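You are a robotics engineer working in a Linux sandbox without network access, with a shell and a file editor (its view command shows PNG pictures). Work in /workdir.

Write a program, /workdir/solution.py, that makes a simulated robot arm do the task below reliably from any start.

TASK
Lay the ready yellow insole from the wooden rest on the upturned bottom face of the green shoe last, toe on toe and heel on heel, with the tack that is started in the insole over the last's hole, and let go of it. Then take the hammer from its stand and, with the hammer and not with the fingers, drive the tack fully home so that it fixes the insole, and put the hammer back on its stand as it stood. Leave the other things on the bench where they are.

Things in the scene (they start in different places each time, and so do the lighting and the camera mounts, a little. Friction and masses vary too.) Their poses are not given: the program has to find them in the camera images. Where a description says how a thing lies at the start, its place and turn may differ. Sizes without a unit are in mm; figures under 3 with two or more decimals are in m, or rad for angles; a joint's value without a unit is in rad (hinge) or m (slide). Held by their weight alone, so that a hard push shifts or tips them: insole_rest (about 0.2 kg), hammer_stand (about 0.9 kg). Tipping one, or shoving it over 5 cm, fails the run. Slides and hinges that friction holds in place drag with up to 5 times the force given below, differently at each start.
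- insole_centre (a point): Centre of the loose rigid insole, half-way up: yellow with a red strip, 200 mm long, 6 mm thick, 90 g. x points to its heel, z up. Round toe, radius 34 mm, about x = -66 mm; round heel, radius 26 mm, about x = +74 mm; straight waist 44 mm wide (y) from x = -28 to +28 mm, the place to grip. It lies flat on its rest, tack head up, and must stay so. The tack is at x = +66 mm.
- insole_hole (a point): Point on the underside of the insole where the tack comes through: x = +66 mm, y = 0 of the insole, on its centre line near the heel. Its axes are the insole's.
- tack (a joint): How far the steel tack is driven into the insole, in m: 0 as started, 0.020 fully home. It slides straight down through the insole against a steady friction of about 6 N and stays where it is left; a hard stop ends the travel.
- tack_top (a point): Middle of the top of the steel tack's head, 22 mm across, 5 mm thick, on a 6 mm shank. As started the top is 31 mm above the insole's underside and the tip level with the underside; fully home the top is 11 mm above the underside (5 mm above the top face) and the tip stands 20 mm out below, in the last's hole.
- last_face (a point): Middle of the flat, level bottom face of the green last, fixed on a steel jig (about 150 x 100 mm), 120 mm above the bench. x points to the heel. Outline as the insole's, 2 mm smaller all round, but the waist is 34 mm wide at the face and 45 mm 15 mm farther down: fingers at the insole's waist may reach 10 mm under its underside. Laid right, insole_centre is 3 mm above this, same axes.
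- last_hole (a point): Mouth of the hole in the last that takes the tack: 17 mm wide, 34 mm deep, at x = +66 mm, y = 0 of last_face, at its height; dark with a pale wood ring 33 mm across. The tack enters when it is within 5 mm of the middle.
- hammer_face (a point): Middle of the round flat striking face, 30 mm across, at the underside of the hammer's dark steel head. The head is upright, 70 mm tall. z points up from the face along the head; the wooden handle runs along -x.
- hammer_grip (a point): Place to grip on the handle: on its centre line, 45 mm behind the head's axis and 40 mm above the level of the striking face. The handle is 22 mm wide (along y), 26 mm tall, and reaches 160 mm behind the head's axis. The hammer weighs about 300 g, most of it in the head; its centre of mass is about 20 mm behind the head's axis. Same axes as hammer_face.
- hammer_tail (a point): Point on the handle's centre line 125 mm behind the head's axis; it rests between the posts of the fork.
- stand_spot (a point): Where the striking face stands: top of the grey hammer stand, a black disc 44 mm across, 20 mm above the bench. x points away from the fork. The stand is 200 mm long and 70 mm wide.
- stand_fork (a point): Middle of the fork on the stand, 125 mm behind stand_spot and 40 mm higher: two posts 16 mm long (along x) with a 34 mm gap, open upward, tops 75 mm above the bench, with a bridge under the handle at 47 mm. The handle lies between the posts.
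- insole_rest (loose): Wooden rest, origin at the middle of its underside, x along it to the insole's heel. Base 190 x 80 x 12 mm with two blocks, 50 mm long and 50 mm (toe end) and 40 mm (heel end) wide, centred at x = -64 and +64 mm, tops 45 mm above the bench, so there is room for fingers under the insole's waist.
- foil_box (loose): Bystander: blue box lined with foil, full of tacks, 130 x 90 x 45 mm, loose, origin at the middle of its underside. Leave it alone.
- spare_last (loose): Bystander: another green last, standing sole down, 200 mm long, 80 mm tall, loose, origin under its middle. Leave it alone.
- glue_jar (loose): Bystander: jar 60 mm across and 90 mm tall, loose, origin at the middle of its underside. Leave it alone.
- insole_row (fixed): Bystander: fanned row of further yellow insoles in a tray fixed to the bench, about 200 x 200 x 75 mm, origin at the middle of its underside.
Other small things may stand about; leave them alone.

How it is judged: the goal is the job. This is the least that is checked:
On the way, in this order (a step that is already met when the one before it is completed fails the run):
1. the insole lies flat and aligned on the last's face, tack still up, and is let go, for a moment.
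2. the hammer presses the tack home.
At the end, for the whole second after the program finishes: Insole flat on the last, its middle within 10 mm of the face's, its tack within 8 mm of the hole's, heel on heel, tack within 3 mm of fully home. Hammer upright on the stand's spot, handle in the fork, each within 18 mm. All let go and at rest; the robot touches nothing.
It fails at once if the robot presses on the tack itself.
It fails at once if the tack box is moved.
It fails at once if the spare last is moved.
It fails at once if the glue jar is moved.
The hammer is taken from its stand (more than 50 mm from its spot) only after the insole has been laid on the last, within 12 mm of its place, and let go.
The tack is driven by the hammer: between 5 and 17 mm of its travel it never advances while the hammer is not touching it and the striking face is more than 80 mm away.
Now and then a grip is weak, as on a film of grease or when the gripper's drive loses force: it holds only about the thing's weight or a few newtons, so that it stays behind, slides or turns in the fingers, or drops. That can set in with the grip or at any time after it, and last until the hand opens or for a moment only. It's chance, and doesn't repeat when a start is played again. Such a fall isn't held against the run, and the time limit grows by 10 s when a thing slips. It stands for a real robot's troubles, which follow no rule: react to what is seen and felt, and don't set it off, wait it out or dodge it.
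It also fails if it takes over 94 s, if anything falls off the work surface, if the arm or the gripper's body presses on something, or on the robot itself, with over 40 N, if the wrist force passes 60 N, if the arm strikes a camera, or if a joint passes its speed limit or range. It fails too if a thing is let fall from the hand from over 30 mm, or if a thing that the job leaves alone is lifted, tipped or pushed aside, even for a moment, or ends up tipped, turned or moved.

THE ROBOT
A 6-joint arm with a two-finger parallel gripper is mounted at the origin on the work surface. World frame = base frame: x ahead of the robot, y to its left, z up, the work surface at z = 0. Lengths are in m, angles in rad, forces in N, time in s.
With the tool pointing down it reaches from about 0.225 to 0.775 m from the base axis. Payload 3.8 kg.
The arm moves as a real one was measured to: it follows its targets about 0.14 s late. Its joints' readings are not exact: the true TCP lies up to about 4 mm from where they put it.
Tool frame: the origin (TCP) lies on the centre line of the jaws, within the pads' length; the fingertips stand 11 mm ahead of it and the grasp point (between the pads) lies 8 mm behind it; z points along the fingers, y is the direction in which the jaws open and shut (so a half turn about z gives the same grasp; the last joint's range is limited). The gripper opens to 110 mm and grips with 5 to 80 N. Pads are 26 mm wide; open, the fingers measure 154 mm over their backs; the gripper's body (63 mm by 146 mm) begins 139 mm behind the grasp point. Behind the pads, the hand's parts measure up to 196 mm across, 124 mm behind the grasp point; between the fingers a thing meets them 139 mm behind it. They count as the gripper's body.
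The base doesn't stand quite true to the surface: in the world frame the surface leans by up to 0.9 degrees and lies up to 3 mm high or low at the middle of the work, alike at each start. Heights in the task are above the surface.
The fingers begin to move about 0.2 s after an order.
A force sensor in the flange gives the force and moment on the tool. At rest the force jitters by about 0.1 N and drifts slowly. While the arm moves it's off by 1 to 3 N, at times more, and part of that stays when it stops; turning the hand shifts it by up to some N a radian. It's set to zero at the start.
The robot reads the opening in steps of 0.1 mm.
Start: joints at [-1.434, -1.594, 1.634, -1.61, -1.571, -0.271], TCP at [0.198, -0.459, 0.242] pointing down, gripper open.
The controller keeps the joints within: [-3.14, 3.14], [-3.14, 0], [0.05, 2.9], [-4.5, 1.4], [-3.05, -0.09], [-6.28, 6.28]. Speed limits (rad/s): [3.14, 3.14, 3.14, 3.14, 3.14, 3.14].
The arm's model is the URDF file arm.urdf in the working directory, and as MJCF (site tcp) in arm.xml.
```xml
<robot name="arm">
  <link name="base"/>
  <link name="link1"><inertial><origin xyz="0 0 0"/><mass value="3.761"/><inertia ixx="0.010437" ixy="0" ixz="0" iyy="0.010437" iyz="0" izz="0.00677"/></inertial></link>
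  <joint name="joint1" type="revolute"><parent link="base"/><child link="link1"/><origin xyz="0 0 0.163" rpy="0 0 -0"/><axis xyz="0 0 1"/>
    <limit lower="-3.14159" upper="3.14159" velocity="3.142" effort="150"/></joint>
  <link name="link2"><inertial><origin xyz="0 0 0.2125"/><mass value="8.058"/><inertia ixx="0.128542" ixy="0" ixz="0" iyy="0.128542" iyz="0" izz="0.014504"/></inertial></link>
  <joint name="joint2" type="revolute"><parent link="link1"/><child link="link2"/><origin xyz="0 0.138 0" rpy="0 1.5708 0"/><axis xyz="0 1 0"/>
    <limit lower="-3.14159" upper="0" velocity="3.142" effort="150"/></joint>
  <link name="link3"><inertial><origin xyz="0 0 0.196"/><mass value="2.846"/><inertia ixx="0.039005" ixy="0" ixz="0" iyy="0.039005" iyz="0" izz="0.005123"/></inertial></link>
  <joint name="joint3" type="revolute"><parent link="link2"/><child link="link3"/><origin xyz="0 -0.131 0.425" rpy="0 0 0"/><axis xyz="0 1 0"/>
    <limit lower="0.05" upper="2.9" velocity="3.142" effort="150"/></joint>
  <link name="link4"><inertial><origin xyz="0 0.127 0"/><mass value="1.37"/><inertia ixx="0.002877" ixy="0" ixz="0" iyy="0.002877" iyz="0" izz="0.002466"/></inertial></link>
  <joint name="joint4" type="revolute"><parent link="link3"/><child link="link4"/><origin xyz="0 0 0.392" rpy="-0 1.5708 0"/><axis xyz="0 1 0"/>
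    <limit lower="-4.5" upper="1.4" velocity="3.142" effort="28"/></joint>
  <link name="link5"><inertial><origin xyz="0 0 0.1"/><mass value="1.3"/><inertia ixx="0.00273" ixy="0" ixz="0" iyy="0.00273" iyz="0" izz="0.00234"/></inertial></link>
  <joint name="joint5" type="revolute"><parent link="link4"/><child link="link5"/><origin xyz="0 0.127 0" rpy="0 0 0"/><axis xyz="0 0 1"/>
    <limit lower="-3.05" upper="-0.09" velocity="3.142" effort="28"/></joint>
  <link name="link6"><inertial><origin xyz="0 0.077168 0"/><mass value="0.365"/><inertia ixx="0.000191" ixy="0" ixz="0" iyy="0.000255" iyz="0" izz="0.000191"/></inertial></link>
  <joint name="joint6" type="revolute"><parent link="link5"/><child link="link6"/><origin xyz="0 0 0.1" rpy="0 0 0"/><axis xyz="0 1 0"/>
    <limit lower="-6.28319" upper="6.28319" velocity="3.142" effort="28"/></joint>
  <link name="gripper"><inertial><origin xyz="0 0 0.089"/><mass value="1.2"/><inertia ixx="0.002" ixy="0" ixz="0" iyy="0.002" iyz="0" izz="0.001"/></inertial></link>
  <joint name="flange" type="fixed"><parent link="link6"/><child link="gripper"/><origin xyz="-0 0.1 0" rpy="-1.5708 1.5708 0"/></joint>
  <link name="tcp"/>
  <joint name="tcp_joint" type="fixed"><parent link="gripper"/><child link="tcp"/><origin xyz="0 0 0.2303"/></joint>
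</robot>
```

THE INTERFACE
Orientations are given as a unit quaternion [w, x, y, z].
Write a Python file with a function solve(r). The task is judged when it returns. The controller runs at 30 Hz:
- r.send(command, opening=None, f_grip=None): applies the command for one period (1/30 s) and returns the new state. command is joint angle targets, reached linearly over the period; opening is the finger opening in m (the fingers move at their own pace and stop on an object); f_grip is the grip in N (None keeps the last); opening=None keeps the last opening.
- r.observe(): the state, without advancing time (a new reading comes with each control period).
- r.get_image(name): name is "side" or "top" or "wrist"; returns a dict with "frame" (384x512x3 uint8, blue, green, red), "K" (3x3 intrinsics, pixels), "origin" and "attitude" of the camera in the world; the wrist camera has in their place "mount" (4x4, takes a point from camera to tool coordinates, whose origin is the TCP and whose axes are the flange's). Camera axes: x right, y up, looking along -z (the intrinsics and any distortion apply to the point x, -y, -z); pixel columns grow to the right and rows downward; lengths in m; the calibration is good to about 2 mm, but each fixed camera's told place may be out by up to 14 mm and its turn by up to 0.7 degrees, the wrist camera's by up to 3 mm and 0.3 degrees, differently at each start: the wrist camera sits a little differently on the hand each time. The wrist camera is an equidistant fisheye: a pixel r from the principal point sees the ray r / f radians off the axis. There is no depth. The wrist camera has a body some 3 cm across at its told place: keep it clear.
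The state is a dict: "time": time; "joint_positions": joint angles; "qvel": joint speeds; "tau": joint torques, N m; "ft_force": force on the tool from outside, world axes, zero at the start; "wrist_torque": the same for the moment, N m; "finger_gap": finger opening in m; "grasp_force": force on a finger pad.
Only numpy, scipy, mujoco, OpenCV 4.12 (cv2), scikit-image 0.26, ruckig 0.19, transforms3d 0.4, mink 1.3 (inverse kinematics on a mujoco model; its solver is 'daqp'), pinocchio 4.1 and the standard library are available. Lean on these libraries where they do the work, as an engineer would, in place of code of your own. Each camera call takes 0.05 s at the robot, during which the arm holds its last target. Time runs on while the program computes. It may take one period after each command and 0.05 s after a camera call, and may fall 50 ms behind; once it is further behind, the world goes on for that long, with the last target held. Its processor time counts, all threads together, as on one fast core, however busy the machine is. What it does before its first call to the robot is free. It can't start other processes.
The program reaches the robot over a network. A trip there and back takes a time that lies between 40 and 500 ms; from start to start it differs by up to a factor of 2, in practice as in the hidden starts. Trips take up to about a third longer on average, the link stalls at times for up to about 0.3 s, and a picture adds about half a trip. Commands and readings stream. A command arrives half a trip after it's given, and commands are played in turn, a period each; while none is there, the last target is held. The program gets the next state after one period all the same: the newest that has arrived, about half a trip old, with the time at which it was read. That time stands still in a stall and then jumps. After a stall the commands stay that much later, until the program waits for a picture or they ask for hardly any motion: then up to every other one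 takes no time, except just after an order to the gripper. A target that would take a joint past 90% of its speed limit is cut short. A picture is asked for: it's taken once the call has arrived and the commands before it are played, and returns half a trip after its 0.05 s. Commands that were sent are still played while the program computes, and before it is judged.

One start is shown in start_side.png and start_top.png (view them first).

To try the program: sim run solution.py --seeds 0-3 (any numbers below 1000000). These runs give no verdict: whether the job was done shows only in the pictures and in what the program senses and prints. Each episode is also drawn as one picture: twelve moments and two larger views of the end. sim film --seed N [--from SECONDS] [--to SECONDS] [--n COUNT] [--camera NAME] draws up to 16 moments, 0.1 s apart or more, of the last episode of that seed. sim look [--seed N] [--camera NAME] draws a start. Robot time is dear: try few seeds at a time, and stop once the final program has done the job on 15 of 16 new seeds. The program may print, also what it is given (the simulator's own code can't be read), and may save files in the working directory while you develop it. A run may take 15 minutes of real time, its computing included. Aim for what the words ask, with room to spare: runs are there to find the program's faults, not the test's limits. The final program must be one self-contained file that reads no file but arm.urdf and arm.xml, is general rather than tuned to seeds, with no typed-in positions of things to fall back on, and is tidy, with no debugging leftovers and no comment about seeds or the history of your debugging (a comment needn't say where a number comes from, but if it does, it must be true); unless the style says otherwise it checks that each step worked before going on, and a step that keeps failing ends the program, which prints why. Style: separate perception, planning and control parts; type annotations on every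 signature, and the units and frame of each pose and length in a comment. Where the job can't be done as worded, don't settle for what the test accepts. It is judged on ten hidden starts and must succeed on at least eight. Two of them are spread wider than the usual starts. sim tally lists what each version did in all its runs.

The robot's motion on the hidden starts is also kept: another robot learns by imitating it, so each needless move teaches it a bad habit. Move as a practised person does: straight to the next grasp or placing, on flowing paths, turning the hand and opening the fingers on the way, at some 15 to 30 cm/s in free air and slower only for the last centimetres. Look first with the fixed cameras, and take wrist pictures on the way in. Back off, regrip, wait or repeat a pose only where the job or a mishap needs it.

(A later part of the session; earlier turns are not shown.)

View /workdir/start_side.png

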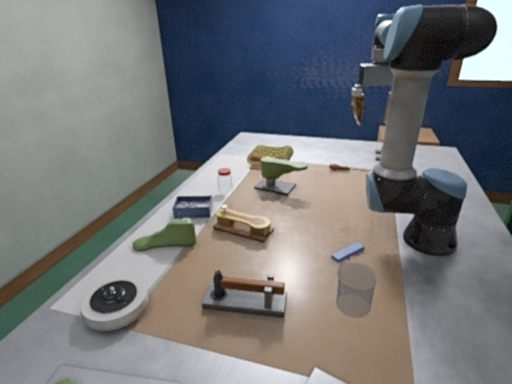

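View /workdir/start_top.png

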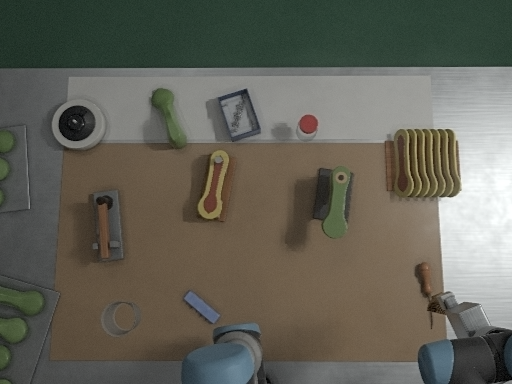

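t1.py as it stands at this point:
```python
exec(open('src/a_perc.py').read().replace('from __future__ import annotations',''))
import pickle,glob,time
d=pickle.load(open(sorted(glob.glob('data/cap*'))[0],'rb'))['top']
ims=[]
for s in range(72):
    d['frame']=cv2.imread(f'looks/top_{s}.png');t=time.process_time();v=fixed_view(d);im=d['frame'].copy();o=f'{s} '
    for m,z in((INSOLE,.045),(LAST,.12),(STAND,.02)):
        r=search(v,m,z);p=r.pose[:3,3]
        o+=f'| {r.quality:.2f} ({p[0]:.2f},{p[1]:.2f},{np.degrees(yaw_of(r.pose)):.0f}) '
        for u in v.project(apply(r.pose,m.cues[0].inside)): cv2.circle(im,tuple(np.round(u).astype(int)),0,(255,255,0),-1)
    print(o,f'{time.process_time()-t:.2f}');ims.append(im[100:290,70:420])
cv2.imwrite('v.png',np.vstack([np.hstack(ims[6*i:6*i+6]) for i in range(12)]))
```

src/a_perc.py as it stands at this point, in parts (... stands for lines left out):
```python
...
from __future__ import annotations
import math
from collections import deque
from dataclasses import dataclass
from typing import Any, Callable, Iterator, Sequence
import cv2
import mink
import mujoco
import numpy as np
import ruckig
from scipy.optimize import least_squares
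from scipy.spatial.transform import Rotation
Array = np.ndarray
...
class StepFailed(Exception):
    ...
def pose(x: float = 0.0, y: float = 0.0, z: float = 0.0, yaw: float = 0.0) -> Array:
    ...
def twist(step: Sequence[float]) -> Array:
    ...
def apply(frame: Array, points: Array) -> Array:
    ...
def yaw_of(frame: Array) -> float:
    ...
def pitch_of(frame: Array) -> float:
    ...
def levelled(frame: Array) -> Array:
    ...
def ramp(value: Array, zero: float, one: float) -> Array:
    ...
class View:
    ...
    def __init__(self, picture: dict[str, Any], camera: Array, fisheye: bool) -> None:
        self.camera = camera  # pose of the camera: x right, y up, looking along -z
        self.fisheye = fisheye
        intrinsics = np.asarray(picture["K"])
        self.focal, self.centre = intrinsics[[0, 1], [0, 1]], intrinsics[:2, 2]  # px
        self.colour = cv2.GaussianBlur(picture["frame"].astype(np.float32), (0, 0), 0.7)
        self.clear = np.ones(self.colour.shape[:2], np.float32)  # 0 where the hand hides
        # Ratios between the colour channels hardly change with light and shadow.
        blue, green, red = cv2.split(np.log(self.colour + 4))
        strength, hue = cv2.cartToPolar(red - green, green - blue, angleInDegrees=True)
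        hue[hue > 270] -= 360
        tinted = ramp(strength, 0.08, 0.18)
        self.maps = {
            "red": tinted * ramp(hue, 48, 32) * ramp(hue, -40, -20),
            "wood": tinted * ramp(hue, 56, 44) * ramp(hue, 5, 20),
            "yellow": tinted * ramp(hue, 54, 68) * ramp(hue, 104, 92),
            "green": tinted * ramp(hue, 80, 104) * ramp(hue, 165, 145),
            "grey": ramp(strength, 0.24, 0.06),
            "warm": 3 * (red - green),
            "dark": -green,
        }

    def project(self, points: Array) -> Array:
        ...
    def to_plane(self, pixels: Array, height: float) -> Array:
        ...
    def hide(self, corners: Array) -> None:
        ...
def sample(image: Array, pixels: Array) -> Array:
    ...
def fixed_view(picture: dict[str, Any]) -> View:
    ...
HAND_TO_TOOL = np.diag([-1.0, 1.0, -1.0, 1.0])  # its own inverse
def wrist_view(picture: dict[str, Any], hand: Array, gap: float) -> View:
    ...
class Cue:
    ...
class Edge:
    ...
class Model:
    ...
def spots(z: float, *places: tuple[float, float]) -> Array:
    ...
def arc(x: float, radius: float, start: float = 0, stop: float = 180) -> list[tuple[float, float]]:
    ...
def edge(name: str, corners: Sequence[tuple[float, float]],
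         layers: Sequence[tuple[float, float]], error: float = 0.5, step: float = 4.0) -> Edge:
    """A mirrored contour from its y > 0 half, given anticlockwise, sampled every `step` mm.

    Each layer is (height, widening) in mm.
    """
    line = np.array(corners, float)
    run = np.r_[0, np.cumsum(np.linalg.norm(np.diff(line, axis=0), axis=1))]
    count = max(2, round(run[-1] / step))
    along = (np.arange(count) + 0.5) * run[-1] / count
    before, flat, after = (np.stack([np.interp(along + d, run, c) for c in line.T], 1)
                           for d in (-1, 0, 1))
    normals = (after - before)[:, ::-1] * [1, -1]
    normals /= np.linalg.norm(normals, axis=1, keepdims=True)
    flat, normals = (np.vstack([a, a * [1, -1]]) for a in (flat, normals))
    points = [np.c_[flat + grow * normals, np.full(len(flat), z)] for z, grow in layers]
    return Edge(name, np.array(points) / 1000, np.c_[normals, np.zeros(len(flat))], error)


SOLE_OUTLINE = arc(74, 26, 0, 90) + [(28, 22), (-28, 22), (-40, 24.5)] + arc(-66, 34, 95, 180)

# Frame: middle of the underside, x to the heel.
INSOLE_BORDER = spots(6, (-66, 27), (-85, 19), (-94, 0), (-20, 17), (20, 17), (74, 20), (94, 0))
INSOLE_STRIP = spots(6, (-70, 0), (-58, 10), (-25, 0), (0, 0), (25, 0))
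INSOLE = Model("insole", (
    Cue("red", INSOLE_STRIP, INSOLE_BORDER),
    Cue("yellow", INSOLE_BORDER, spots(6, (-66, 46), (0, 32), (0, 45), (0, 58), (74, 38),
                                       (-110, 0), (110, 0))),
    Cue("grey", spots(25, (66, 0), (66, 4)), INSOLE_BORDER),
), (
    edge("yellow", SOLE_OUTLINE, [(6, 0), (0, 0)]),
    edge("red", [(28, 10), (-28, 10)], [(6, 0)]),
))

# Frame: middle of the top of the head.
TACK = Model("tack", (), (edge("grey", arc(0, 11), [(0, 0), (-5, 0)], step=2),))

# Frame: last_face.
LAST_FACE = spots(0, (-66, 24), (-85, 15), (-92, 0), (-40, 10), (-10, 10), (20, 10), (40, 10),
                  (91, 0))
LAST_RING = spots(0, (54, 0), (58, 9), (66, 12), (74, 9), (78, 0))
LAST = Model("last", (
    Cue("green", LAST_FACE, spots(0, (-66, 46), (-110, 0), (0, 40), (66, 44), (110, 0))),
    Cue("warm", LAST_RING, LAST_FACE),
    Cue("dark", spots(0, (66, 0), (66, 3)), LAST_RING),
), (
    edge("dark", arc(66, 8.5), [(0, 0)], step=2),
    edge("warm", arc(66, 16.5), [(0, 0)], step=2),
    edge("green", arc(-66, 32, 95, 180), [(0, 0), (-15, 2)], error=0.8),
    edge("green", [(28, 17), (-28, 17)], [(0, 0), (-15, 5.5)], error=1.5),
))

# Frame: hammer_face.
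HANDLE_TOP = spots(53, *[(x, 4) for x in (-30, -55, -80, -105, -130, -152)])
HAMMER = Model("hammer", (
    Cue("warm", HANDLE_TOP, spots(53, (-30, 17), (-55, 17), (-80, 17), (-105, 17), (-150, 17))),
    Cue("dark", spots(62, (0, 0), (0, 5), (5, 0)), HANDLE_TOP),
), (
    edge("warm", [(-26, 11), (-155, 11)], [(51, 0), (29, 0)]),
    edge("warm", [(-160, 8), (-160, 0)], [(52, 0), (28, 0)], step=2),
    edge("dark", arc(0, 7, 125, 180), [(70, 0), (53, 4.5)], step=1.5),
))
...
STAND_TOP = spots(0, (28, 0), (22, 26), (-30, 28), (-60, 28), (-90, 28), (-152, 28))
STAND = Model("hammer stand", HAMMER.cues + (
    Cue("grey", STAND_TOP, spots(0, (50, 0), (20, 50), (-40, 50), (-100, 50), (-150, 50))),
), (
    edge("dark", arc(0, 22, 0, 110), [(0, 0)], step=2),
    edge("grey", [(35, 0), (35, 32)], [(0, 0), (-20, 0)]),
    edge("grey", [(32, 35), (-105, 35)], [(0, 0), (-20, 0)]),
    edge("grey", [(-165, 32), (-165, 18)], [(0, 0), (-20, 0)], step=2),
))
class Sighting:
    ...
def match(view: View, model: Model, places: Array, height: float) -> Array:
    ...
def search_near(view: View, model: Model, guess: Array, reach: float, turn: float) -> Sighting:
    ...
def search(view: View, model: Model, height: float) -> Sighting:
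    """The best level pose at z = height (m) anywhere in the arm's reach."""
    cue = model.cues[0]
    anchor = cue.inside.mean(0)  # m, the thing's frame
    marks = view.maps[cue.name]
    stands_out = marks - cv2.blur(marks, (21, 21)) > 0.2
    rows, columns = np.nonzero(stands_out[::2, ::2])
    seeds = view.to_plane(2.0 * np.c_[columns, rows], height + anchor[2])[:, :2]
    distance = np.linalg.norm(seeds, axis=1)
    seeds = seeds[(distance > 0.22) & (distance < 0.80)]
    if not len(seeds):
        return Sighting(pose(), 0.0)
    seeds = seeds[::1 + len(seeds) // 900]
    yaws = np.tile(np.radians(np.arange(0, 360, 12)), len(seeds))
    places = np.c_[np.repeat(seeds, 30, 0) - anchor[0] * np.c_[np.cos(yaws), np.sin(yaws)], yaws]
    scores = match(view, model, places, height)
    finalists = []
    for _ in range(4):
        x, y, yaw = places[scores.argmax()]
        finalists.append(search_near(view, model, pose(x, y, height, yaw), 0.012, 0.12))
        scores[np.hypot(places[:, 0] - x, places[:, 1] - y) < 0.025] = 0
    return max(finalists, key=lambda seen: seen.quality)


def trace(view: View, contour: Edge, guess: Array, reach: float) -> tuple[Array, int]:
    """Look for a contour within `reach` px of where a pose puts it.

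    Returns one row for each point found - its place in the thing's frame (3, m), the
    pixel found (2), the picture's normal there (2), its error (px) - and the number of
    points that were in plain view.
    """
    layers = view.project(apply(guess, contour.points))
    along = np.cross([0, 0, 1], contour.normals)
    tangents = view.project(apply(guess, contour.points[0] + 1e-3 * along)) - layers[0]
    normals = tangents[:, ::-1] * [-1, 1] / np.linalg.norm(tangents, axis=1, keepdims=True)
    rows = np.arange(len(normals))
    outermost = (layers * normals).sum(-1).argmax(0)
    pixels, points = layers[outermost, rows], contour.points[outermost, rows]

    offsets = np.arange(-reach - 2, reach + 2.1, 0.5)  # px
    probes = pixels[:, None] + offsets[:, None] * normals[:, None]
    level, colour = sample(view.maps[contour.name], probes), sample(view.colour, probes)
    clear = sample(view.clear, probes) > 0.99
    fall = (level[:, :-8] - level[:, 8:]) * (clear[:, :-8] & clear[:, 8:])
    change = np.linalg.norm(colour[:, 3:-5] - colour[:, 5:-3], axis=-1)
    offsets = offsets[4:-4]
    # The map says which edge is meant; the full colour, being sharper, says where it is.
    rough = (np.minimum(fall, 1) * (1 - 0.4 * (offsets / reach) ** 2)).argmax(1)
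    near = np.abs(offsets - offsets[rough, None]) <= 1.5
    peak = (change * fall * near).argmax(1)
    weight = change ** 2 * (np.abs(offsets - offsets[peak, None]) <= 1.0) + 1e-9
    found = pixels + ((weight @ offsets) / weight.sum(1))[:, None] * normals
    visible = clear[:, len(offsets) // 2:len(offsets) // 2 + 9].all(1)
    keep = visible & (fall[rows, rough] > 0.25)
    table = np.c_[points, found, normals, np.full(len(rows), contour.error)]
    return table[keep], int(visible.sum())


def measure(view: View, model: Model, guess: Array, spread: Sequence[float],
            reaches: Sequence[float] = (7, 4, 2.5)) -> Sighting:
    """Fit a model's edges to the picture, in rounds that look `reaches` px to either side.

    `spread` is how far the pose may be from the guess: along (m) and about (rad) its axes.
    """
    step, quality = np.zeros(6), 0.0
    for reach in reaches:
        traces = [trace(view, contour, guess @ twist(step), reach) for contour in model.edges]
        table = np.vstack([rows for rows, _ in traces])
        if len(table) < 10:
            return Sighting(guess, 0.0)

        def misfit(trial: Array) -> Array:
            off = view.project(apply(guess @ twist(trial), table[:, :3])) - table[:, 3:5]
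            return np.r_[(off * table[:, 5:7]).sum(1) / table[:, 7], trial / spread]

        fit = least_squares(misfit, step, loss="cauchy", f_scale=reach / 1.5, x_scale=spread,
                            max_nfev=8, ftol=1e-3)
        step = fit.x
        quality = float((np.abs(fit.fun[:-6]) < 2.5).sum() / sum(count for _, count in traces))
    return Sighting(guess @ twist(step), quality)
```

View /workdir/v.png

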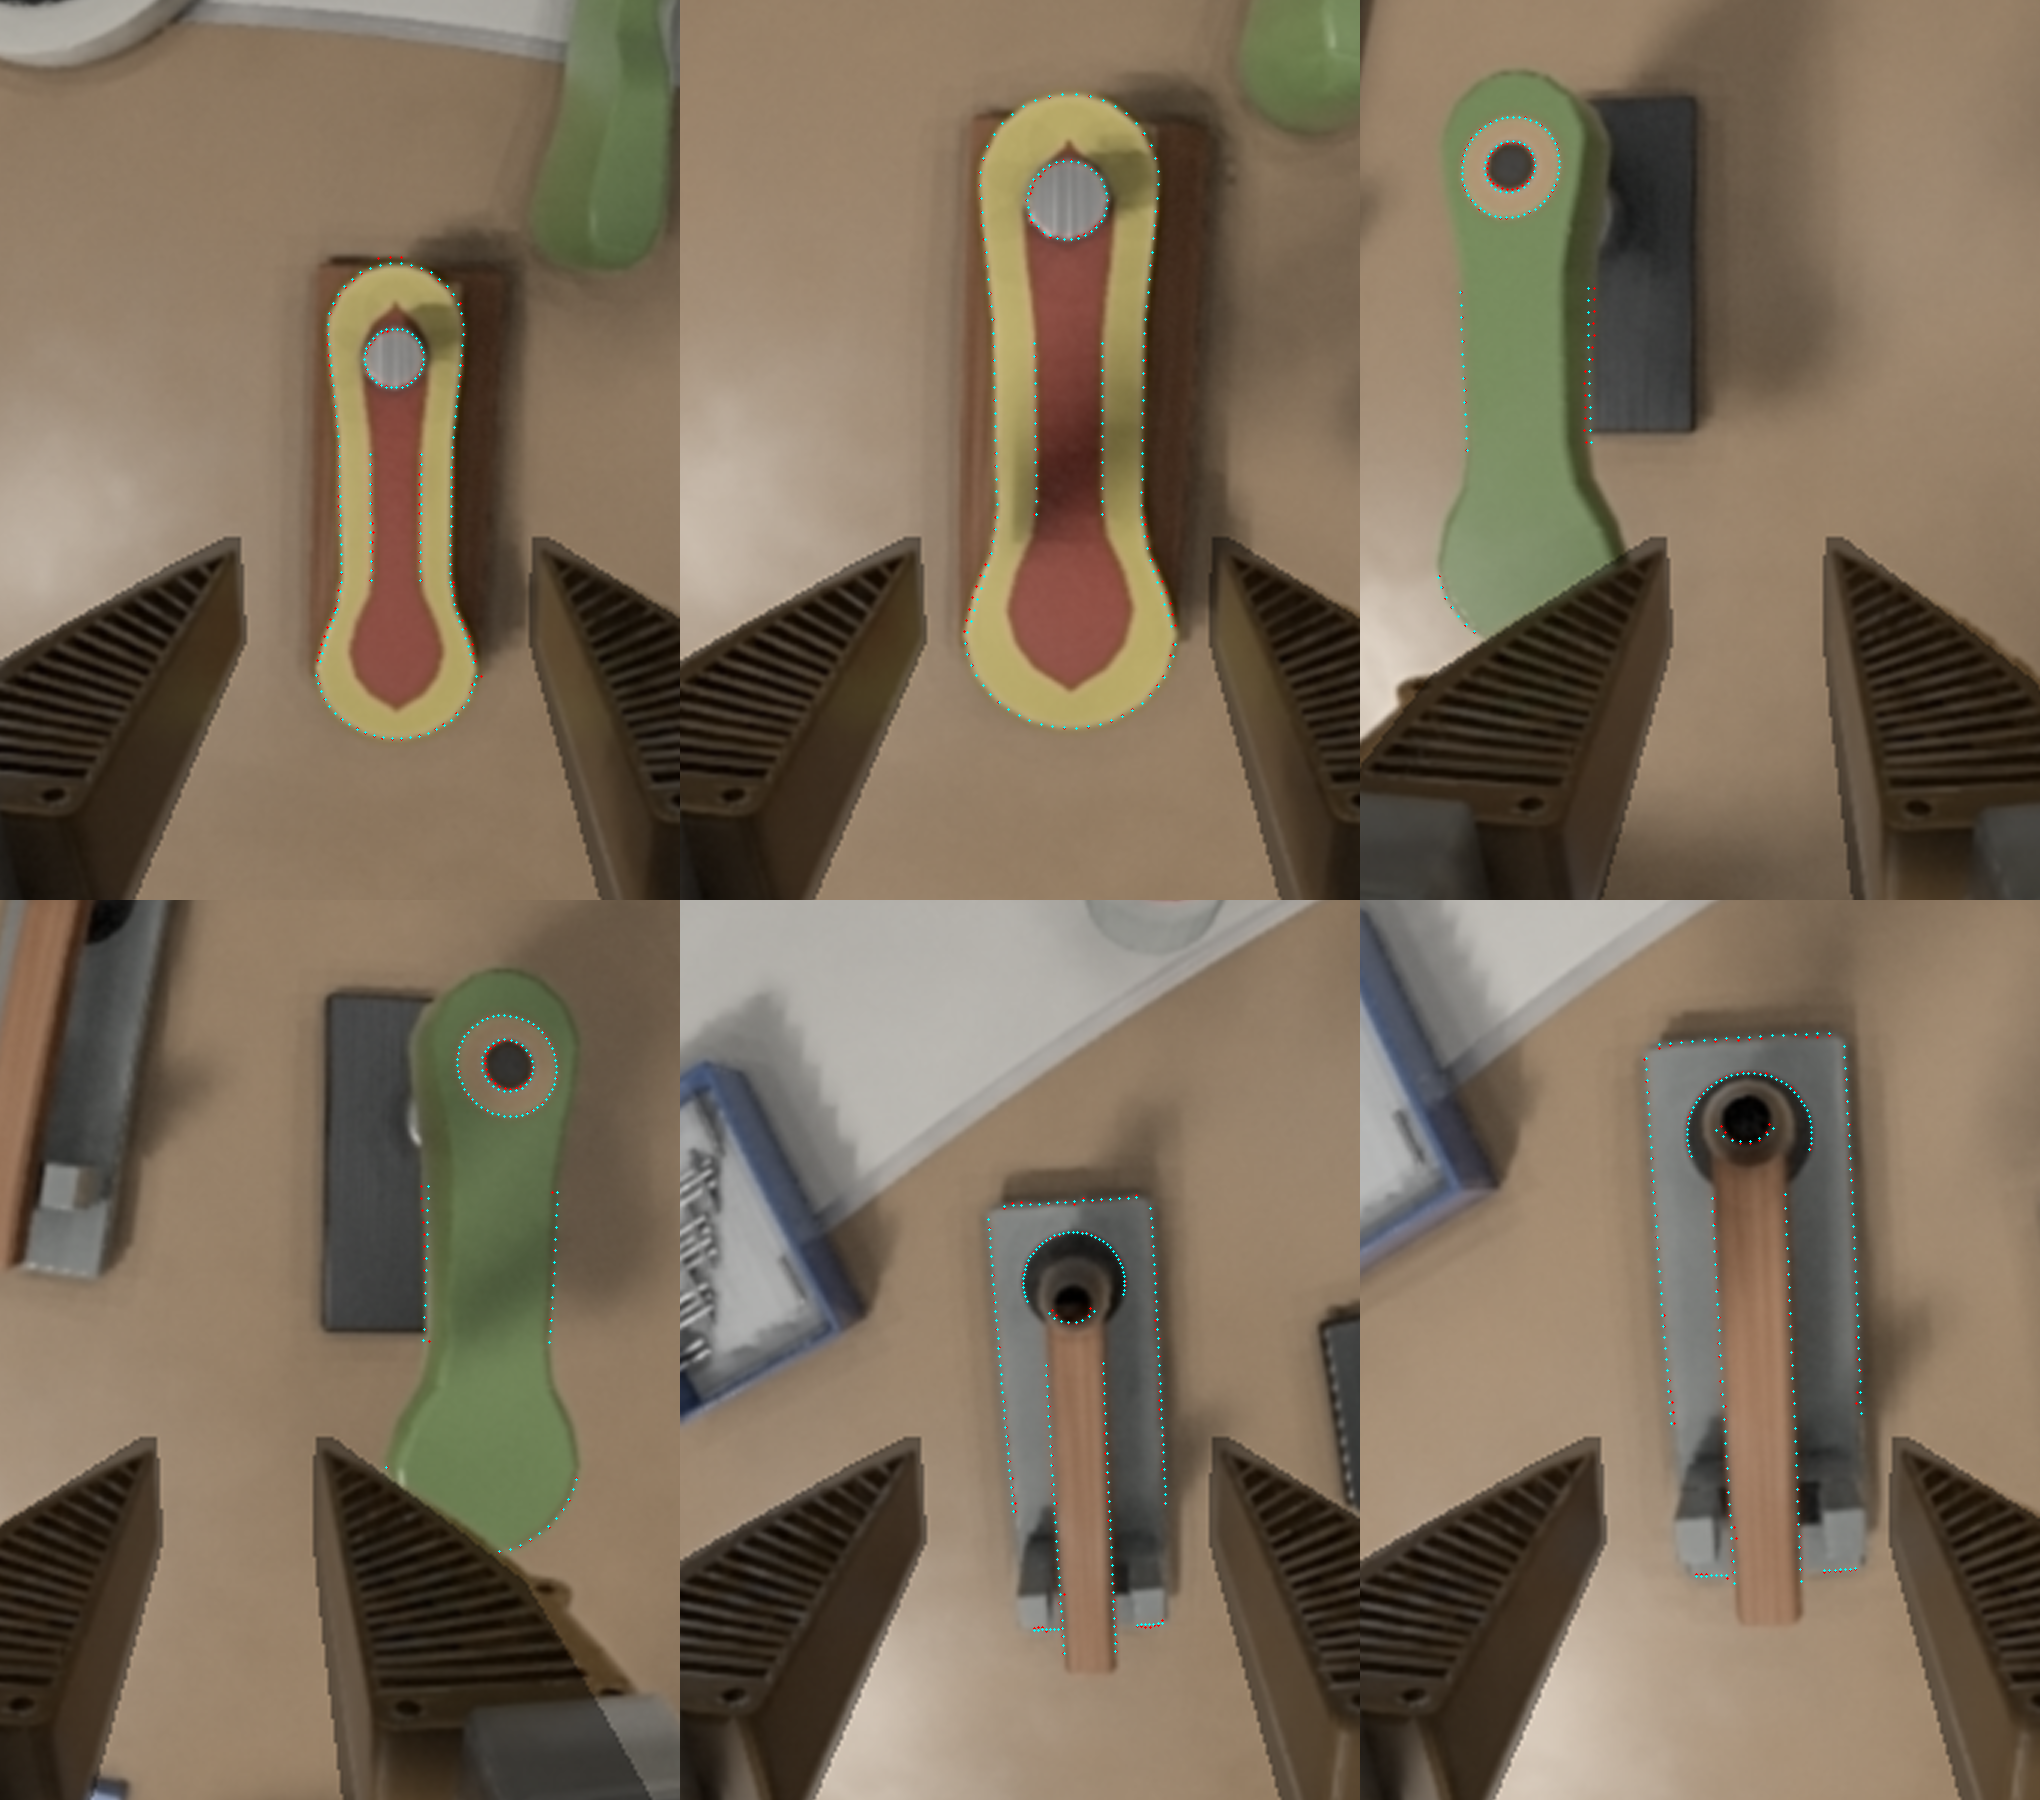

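```bash
cd /workdir; python -c "
import cv2,numpy as np
ims=[cv2.resize(cv2.imread(f'looks/top_{s}.png')[90:310,0:460],None,fx=2.2,fy=2.2,interpolation=cv2.INTER_CUBIC) for s in (41,71,32,62,70,21)]
cv2.imwrite('v.png',np.vstack([np.hstack(ims[2*i:2*i+2]) for i in range(3)]))"
```

View /workdir/v.png

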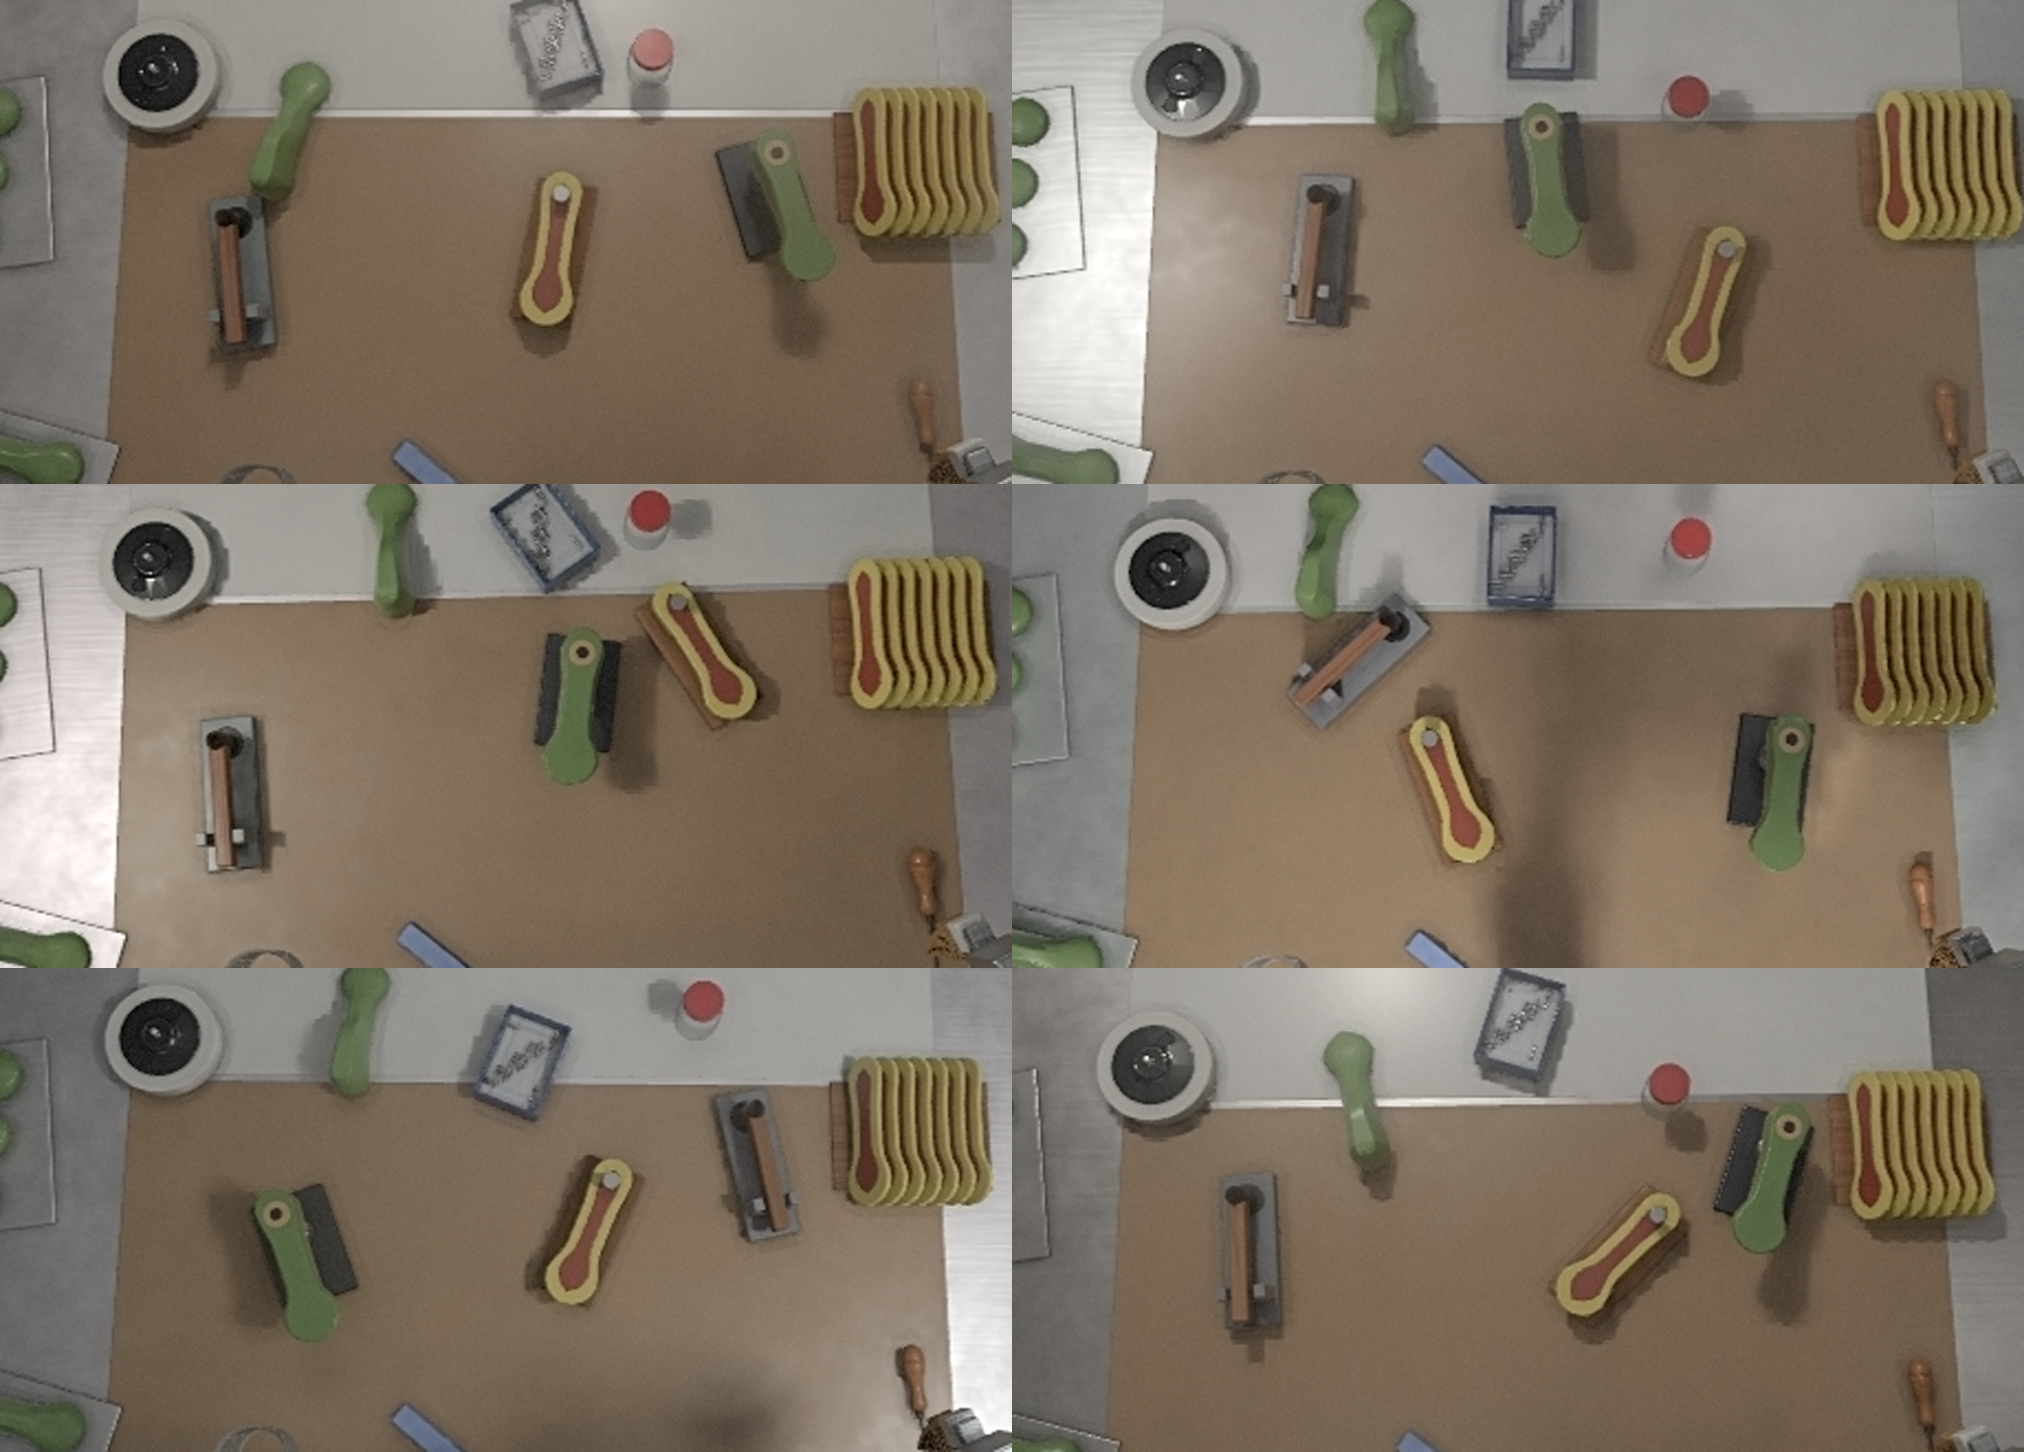

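```bash
cd /workdir; python - <<'E'
p='src/a_perc.py';s=open(p).read()
s=s.replace('''    Cue("warm", LAST_RING, LAST_FACE),
''','''    Cue("green", spots(0, (44, 0), (50, 14), (66, 21), (82, 14), (88, 0)), LAST_RING),
''')
s=s.replace('''            return np.r_[(off * table[:, 5:7]).sum(1) / table[:, 7], trial / spread]

        fit = least_squares(misfit, step, loss="cauchy", f_scale=reach / 1.5, x_scale=spread,
                            max_nfev=8, ftol=1e-3)
''','''            across = (off * table[:, 5:7]).sum(1) / table[:, 7]
            # Stray edge points count for little; the prior always counts in full.
            return np.r_[across / np.sqrt(1 + (across / (1.5 * reach)) ** 2), trial / spread]

        fit = least_squares(misfit, step, x_scale=spread, max_nfev=8, ftol=1e-3)
''')
s=s.replace("np.abs(fit.fun[:-6]) < 2.5","np.abs(fit.fun[:-6]) < 2")
s=s.replace('''    scores = match(view, model, places, height)
    finalists''','''    first = match(view, Model(model.name, (cue,), ()), places, height)
    places = places[np.argsort(-first)[:4000]]
    scores = match(view, model, places, height)
    finalists''')
s=s.replace('''            "warm": 3 * (red - green),''','''            "warm": 4 * (red - green),''')
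s=s.replace('''            "wood": tinted * ramp(hue, 56, 44) * ramp(hue, 5, 20),\n''','')
s=s.replace("fall[rows, rough] > 0.25","fall[rows, rough] > 0.2")
s=s.replace('''spots(62, (0, 0), (0, 5), (5, 0))''','''spots(45, (0, 0), (0, 5), (5, 0))''')
s=s.replace('''    edge("dark", arc(0, 7, 125, 180), [(70, 0), (53, 4.5)], step=1.5),
''','''    edge("warm", [(-11.5, 0), (-11, 3), (-9.5, 6)], [(53, 0)], error=1.0, step=1),
''')
s=s.replace("    return max(finalists,","    global FIN;FIN=finalists\n    return max(finalists,")
open(p,'w').write(s)
s=open('t1.py').read()
s=s.replace("o+=f'| {r.quality:.2f}","alt=max([f.quality for f in FIN if np.linalg.norm(f.pose[:3,3]-p)>.03 or abs(math.remainder(yaw_of(f.pose)-yaw_of(r.pose),6.283))>.5]+[0]);o+=f'| {r.quality:.2f} {alt:.2f}")
open('t1.py','w').write(s)
E
python t1.py; python t2.py
```

```text
0 | 0.86 0.30 (0.51,0.36,6) | 0.89 0.32 (0.42,-0.14,-27) | 0.88 0.50 (0.62,-0.06,-33)  0.33
1 | 0.85 0.48 (0.56,-0.21,-13) | 0.86 0.77 (0.57,0.22,20) | 0.90 0.34 (0.58,-0.04,-26)  0.26
2 | 0.89 0.30 (0.53,0.41,-6) | 0.88 0.31 (0.59,0.01,-19) | 0.90 0.37 (0.51,-0.26,-33)  0.27
3 | 0.84 0.31 (0.48,-0.21,-9) | 0.76 0.51 (0.57,0.34,4) | 0.87 0.56 (0.65,0.06,-11)  0.27
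4 | 0.86 0.23 (0.47,0.33,6) | 0.86 0.41 (0.47,-0.06,-20) | 0.89 0.42 (0.52,-0.28,-13)  0.27
5 | 0.85 0.59 (0.61,0.03,-10) | 0.89 0.31 (0.43,-0.27,-8) | 0.71 0.29 (0.56,0.26,-25)  0.26
6 | 0.85 0.24 (0.49,0.11,-21) | 0.79 0.43 (0.46,-0.27,-8) | 0.67 0.29 (0.57,0.41,5)  0.27
7 | 0.87 0.55 (0.43,0.24,32) | 0.88 0.44 (0.53,-0.19,-17) | 0.83 0.63 (0.66,-0.10,-21)  0.30
8 | 0.86 0.30 (0.50,0.31,-35) | 0.87 0.33 (0.50,-0.13,-21) | 0.87 0.40 (0.55,-0.00,-3)  0.24
9 | 0.83 0.59 (0.60,0.21,29) | 0.83 0.53 (0.54,-0.29,10) | 0.86 0.35 (0.63,-0.00,-28)  0.25
10 | 0.86 0.26 (0.47,0.28,11) | 0.87 0.38 (0.54,-0.25,-19) | 0.82 0.41 (0.56,-0.06,-6)  0.22
11 | 0.87 0.33 (0.53,-0.17,1) | 0.85 0.33 (0.62,-0.01,-20) | 0.81 0.43 (0.58,0.23,-11)  0.25
12 | 0.86 0.37 (0.54,0.27,-31) | 0.87 0.33 (0.46,-0.16,-17) | 0.89 0.59 (0.64,0.09,13)  0.25
13 | 0.88 0.34 (0.54,0.30,-15) | 0.85 0.32 (0.61,-0.18,-9) | 0.81 0.27 (0.62,-0.04,9)  0.23
14 | 0.89 0.30 (0.45,-0.16,20) | 0.86 0.75 (0.54,0.19,16) | 0.87 0.64 (0.59,0.04,-9)  0.24
15 | 0.89 0.27 (0.52,-0.27,6) | 0.79 0.41 (0.46,0.05,-21) | 0.75 0.31 (0.50,0.35,22)  0.24
16 | 0.85 0.47 (0.54,0.23,-7) | 0.87 0.49 (0.48,-0.19,-7) | 0.89 0.60 (0.63,0.05,19)  0.25
17 | 0.83 0.31 (0.53,-0.25,8) | 0.84 0.31 (0.47,0.08,-7) | 0.74 0.24 (0.61,0.30,12)  0.27
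18 | 0.88 0.31 (0.45,-0.22,-13) | 0.88 0.53 (0.47,-0.09,-20) | 0.86 0.32 (0.54,0.22,0)  0.26
19 | 0.88 0.31 (0.41,-0.14,4) | 0.82 0.31 (0.52,0.31,-21) | 0.82 0.45 (0.66,-0.03,-3)  0.28
20 | 0.87 0.23 (0.47,-0.24,8) | 0.87 0.32 (0.64,-0.02,-3) | 0.84 0.28 (0.66,0.16,-25)  0.26
21 | 0.87 0.30 (0.48,-0.07,-48) | 0.85 0.33 (0.56,-0.27,-18) | 0.52 0.30 (0.56,0.42,4)  0.25
22 | 0.88 0.39 (0.56,-0.13,24) | 0.87 0.37 (0.59,-0.27,7) | 0.76 0.33 (0.60,0.26,-35)  0.27
23 | 0.87 0.27 (0.55,0.35,-28) | 0.87 0.39 (0.62,0.09,-18) | 0.87 0.69 (0.51,-0.28,-24)  0.24
24 | 0.88 0.53 (0.61,0.20,-45) | 0.86 0.55 (0.45,0.10,-4) | 0.75 0.30 (0.52,-0.19,-3)  0.23
25 | 0.88 0.58 (0.61,0.16,6) | 0.78 0.49 (0.56,-0.17,-5) | 0.75 0.52 (0.65,0.03,16)  0.23
26 | 0.88 0.26 (0.41,-0.20,-23) | 0.86 0.71 (0.51,0.35,7) | 0.80 0.38 (0.60,0.02,13)  0.23
27 | 0.88 0.54 (0.60,0.17,-3) | 0.86 0.38 (0.54,0.02,-8) | 0.82 0.58 (0.65,-0.15,14)  0.24
28 | 0.88 0.43 (0.53,-0.24,5) | 0.86 0.50 (0.38,0.32,-21) | 0.86 0.50 (0.68,0.15,34)  0.23
29 | 0.87 0.54 (0.57,0.17,-6) | 0.86 0.29 (0.51,0.03,-8) | 0.83 0.53 (0.48,-0.15,31)  0.24
30 | 0.88 0.25 (0.42,0.10,12) | 0.87 0.42 (0.61,-0.18,6) | 0.68 0.30 (0.51,0.43,9)  0.25
31 | 0.83 0.38 (0.55,0.22,-31) | 0.85 0.34 (0.46,-0.28,-4) | 0.83 0.34 (0.58,-0.07,29)  0.24
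32 | 0.79 0.59 (0.64,-0.20,29) | 0.87 0.52 (0.55,-0.04,-7) | 0.47 0.34 (0.53,0.43,7)  0.23
33 | 0.84 0.34 (0.56,0.32,18) | 0.86 0.31 (0.40,-0.36,-17) | 0.87 0.45 (0.65,0.04,-9)  0.22
34 | 0.89 0.38 (0.58,-0.22,41) | 0.77 0.38 (0.50,-0.03,5) | 0.65 0.31 (0.56,0.34,-4)  0.24
35 | 0.86 0.26 (0.44,0.03,21) | 0.82 0.46 (0.45,-0.24,20) | 0.72 0.30 (0.46,0.29,-6)  0.27
36 | 0.89 0.26 (0.48,0.01,-4) | 0.82 0.69 (0.52,0.31,-5) | 0.80 0.48 (0.55,-0.21,-10)  0.24
37 | 0.88 0.38 (0.38,0.36,-12) | 0.88 0.42 (0.55,0.08,8) | 0.83 0.39 (0.51,-0.18,36)  0.25
38 | 0.84 0.27 (0.51,0.26,23) | 0.79 0.41 (0.46,-0.28,19) | 0.87 0.58 (0.55,-0.09,-24)  0.25
39 | 0.88 0.56 (0.63,0.07,-4) | 0.83 0.31 (0.43,0.37,-9) | 0.78 0.31 (0.52,-0.30,16)  0.26
40 | 0.84 0.27 (0.44,0.04,-3) | 0.80 0.40 (0.45,0.25,-20) | 0.83 0.30 (0.56,-0.33,-38)  0.24
41 | 0.87 0.21 (0.53,-0.00,-10) | 0.43 0.30 (0.57,-0.30,13) | 0.73 0.36 (0.57,0.42,8)  0.25
42 | 0.87 0.27 (0.57,0.32,23) | 0.76 0.34 (0.64,-0.00,5) | 0.64 0.38 (0.59,-0.25,32)  0.22
43 | 0.84 0.29 (0.52,-0.03,-36) | 0.89 0.78 (0.56,0.18,16) | 0.88 0.45 (0.47,-0.21,27)  0.23
44 | 0.87 0.57 (0.60,-0.04,5) | 0.86 0.36 (0.59,0.24,20) | 0.87 0.39 (0.54,-0.20,-5)  0.24
45 | 0.84 0.27 (0.46,0.21,23) | 0.86 0.42 (0.48,-0.22,15) | 0.87 0.44 (0.66,0.10,13)  0.25
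46 | 0.79 0.25 (0.49,0.28,10) | 0.89 0.37 (0.57,0.10,5) | 0.85 0.39 (0.53,-0.28,-23)  0.26
47 | 0.87 0.30 (0.49,-0.10,-27) | 0.81 0.38 (0.45,0.38,17) | 0.82 0.50 (0.63,-0.30,-4)  0.25
48 | 0.85 0.42 (0.56,-0.26,-7) | 0.89 0.30 (0.44,-0.02,6) | 0.88 0.29 (0.63,0.18,-35)  0.25
49 | 0.85 0.28 (0.50,0.06,14) | 0.77 0.57 (0.54,0.26,6) | 0.78 0.52 (0.55,-0.16,2)  0.24
50 | 0.84 0.27 (0.51,0.42,3) | 0.87 0.30 (0.50,-0.16,19) | 0.90 0.36 (0.62,0.02,5)  0.24
51 | 0.88 0.49 (0.55,-0.13,10) | 0.89 0.31 (0.54,0.04,-16) | 0.90 0.41 (0.51,0.20,3)  0.26
52 | 0.89 0.26 (0.40,-0.27,-12) | 0.87 0.68 (0.51,0.31,-21) | 0.87 0.43 (0.56,0.10,24)  0.25
53 | 0.88 0.53 (0.59,-0.22,10) | 0.86 0.30 (0.52,0.12,20) | 0.74 0.38 (0.61,0.35,2)  0.26
54 | 0.85 0.37 (0.57,-0.02,-13) | 0.80 0.64 (0.57,0.21,4) | 0.70 0.33 (0.60,-0.24,-3)  0.24
55 | 0.84 0.29 (0.47,0.09,43) | 0.89 0.31 (0.61,-0.17,-16) | 0.74 0.35 (0.67,0.29,-6)  0.25
56 | 0.85 0.41 (0.56,0.30,-12) | 0.85 0.39 (0.56,-0.27,10) | 0.86 0.43 (0.61,0.05,13)  0.26
57 | 0.88 0.32 (0.53,-0.32,-12) | 0.88 0.41 (0.59,-0.12,-7) | 0.79 0.43 (0.50,0.28,-11)  0.25
58 | 0.86 0.34 (0.57,0.19,-21) | 0.83 0.51 (0.54,-0.05,-16) | 0.77 0.29 (0.52,-0.21,-18)  0.28
59 | 0.84 0.29 (0.46,0.01,-1) | 0.86 0.34 (0.39,0.24,-7) | 0.81 0.65 (0.60,-0.14,11)  0.28
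60 | 0.89 0.26 (0.54,0.11,27) | 0.85 0.30 (0.53,0.37,20) | 0.77 0.57 (0.44,-0.40,-58)  0.24
61 | 0.89 0.27 (0.55,0.04,34) | 0.87 0.32 (0.43,-0.24,8) | 0.75 0.53 (0.66,0.23,-0)  0.26
62 | 0.87 0.24 (0.46,0.15,20) | 0.85 0.31 (0.44,-0.27,-9) | 0.56 0.31 (0.68,0.22,-48)  0.24
63 | 0.86 0.27 (0.53,0.04,-18) | 0.79 0.47 (0.40,0.28,1) | 0.73 0.41 (0.48,-0.32,-8)  0.23
64 | 0.82 0.28 (0.45,0.36,0) | 0.87 0.51 (0.38,-0.18,-7) | 0.90 0.38 (0.57,-0.04,1)  0.25
65 | 0.85 0.33 (0.51,0.01,-9) | 0.79 0.40 (0.36,-0.39,-15) | 0.73 0.30 (0.59,0.33,-38)  0.26
66 | 0.89 0.28 (0.49,-0.11,-3) | 0.88 0.50 (0.52,0.26,6) | 0.68 0.35 (0.48,-0.34,-1)  0.23
67 | 0.87 0.37 (0.43,-0.18,12) | 0.85 0.67 (0.50,0.26,-11) | 0.86 0.27 (0.62,-0.15,-51)  0.24
68 | 0.85 0.46 (0.56,0.18,-17) | 0.84 0.37 (0.60,-0.08,20) | 0.72 0.43 (0.55,-0.34,-39)  0.23
69 | 0.88 0.29 (0.47,0.29,-16) | 0.83 0.39 (0.55,0.02,8) | 0.82 0.48 (0.51,-0.17,-4)  0.24
70 | 0.88 0.29 (0.51,-0.05,-24) | 0.87 0.29 (0.47,0.32,19) | 0.59 0.31 (0.66,-0.27,10)  0.22
71 | 0.82 0.28 (0.46,-0.19,-20) | 0.72 0.40 (0.61,0.02,6) | 0.50 0.26 (0.60,0.32,-5)  0.27
I top q0.87 [588.2 329.8  45. ] yaw 6.3 pitch -0.0
   8 0.90 q0.95 [574.3 329.6  54.3] yaw 7.5 pitch -0.2 0.034
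        tack q1.00 [572.7 329.6  73.1] yaw 7.5 pitch -0.2
   9 0.89 q0.94 [573.9 329.4  53.4] yaw 7.5 pitch -0.1 0.031
        tack q1.00 [572.5 329.2  75.1] yaw 7.5 pitch -0.1
   10 0.90 q0.93 [573.7 329.3  52.8] yaw 7.5 pitch 0.0 0.029
        tack q1.00 [574.6 329.4  72.1] yaw 7.5 pitch 0.0
   11 0.90 q0.95 [574.2 329.3  53.3] yaw 7.6 pitch -0.1 0.026
        tack q1.00 [573.7 328.2  75. ] yaw 7.6 pitch -0.1
L top q0.89 [ 496.9 -198.5  120. ] yaw -20.8 pitch -0.0
   0 0.84 q1.00 [ 490.7 -197.   122.1] yaw -22.3 pitch 0.0 0.022
   1 0.88 q0.99 [ 490.3 -197.3  122. ] yaw -21.6 pitch 0.1 0.025
   2 0.86 q1.00 [ 490.3 -197.5  121.8] yaw -21.8 pitch 0.2 0.030
H top q0.88 [634.7 -90.8  20. ] yaw -32.7 pitch -0.0
   3 0.91 q1.00 [627.2 -85.5  18.1] yaw -31.0 pitch 0.6 0.030
        ham q0.89 [632.3 -88.7  25.8] yaw -32.0 pitch 1.2
   4 0.90 q0.85 [627.2 -85.8  18.2] yaw -31.1 pitch 0.4 0.034
        ham q0.90 [625.2 -84.9  15.9] yaw -32.2 pitch 0.5
   5 0.92 q0.99 [627.7 -86.3  19.7] yaw -31.4 pitch 0.6 0.029
        ham q0.98 [628.8 -87.8  22.4] yaw -32.1 pitch 1.1
   7 0.91 q0.79 [627.2 -88.   18.6] yaw -31.4 pitch 0.6 0.027
        ham q0.88 [628.4 -89.1  20.3] yaw -32.0 pitch 0.8
I top q0.89 [ 620.8 -113.4   45. ] yaw 23.9 pitch -0.0
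   3 0.90 q0.93 [ 625.8 -105.4   46.9] yaw 24.3 pitch -0.1 0.027
        tack q1.00 [ 625.1 -105.3   58.8] yaw 24.3 pitch -0.1
   4 0.90 q0.90 [ 625.4 -105.5   47. ] yaw 24.2 pitch -0.1 0.025
        tack q1.00 [ 624.8 -105.4   65.3] yaw 24.2 pitch -0.1
   5 0.90 q0.93 [ 625.5 -105.4   46.4] yaw 24.3 pitch 0.3 0.027
        tack q1.00 [ 627.3 -103.9   63.5] yaw 24.3 pitch 0.3
   6 0.90 q0.96 [ 625.8 -104.8   46.3] yaw 24.3 pitch 0.0 0.023
        tack q1.00 [ 626.3 -106.2   60.2] yaw 24.3 pitch 0.0
L top q0.87 [ 660.  -271.3  120. ] yaw 7.2 pitch -0.0
   0 0.78 q0.98 [ 666.2 -262.2  119.4] yaw 7.3 pitch 0.1 0.022
   1 0.86 q0.99 [ 665.9 -262.7  120. ] yaw 7.4 pitch 0.1 0.023
   2 0.87 q1.00 [ 666.4 -263.   119.3] yaw 6.9 pitch -0.1 0.022
H top q0.75 [604.8 250.6  20. ] yaw -34.8 pitch -0.0
   7 0.94 q0.98 [608.7 256.   19.1] yaw -34.7 pitch 0.0 0.026
        ham q0.87 [612.4 254.3  31.1] yaw -34.1 pitch 0.9
   8 0.95 q0.96 [608.6 255.8  25.4] yaw -34.2 pitch 1.6 0.028
        ham q0.87 [609.9 254.5  25.5] yaw -34.5 pitch 2.1
   9 0.94 q1.00 [609.2 255.6  22.5] yaw -34.3 pitch 0.2 0.026
        ham q0.93 [608.8 256.2  25.4] yaw -34.4 pitch 0.6
   11 0.94 q0.92 [610.  255.   19.3] yaw -34.5 pitch 0.3 0.025
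        ham q0.76 [608.2 255.5  27.2] yaw -35.5 pitch 0.6
```

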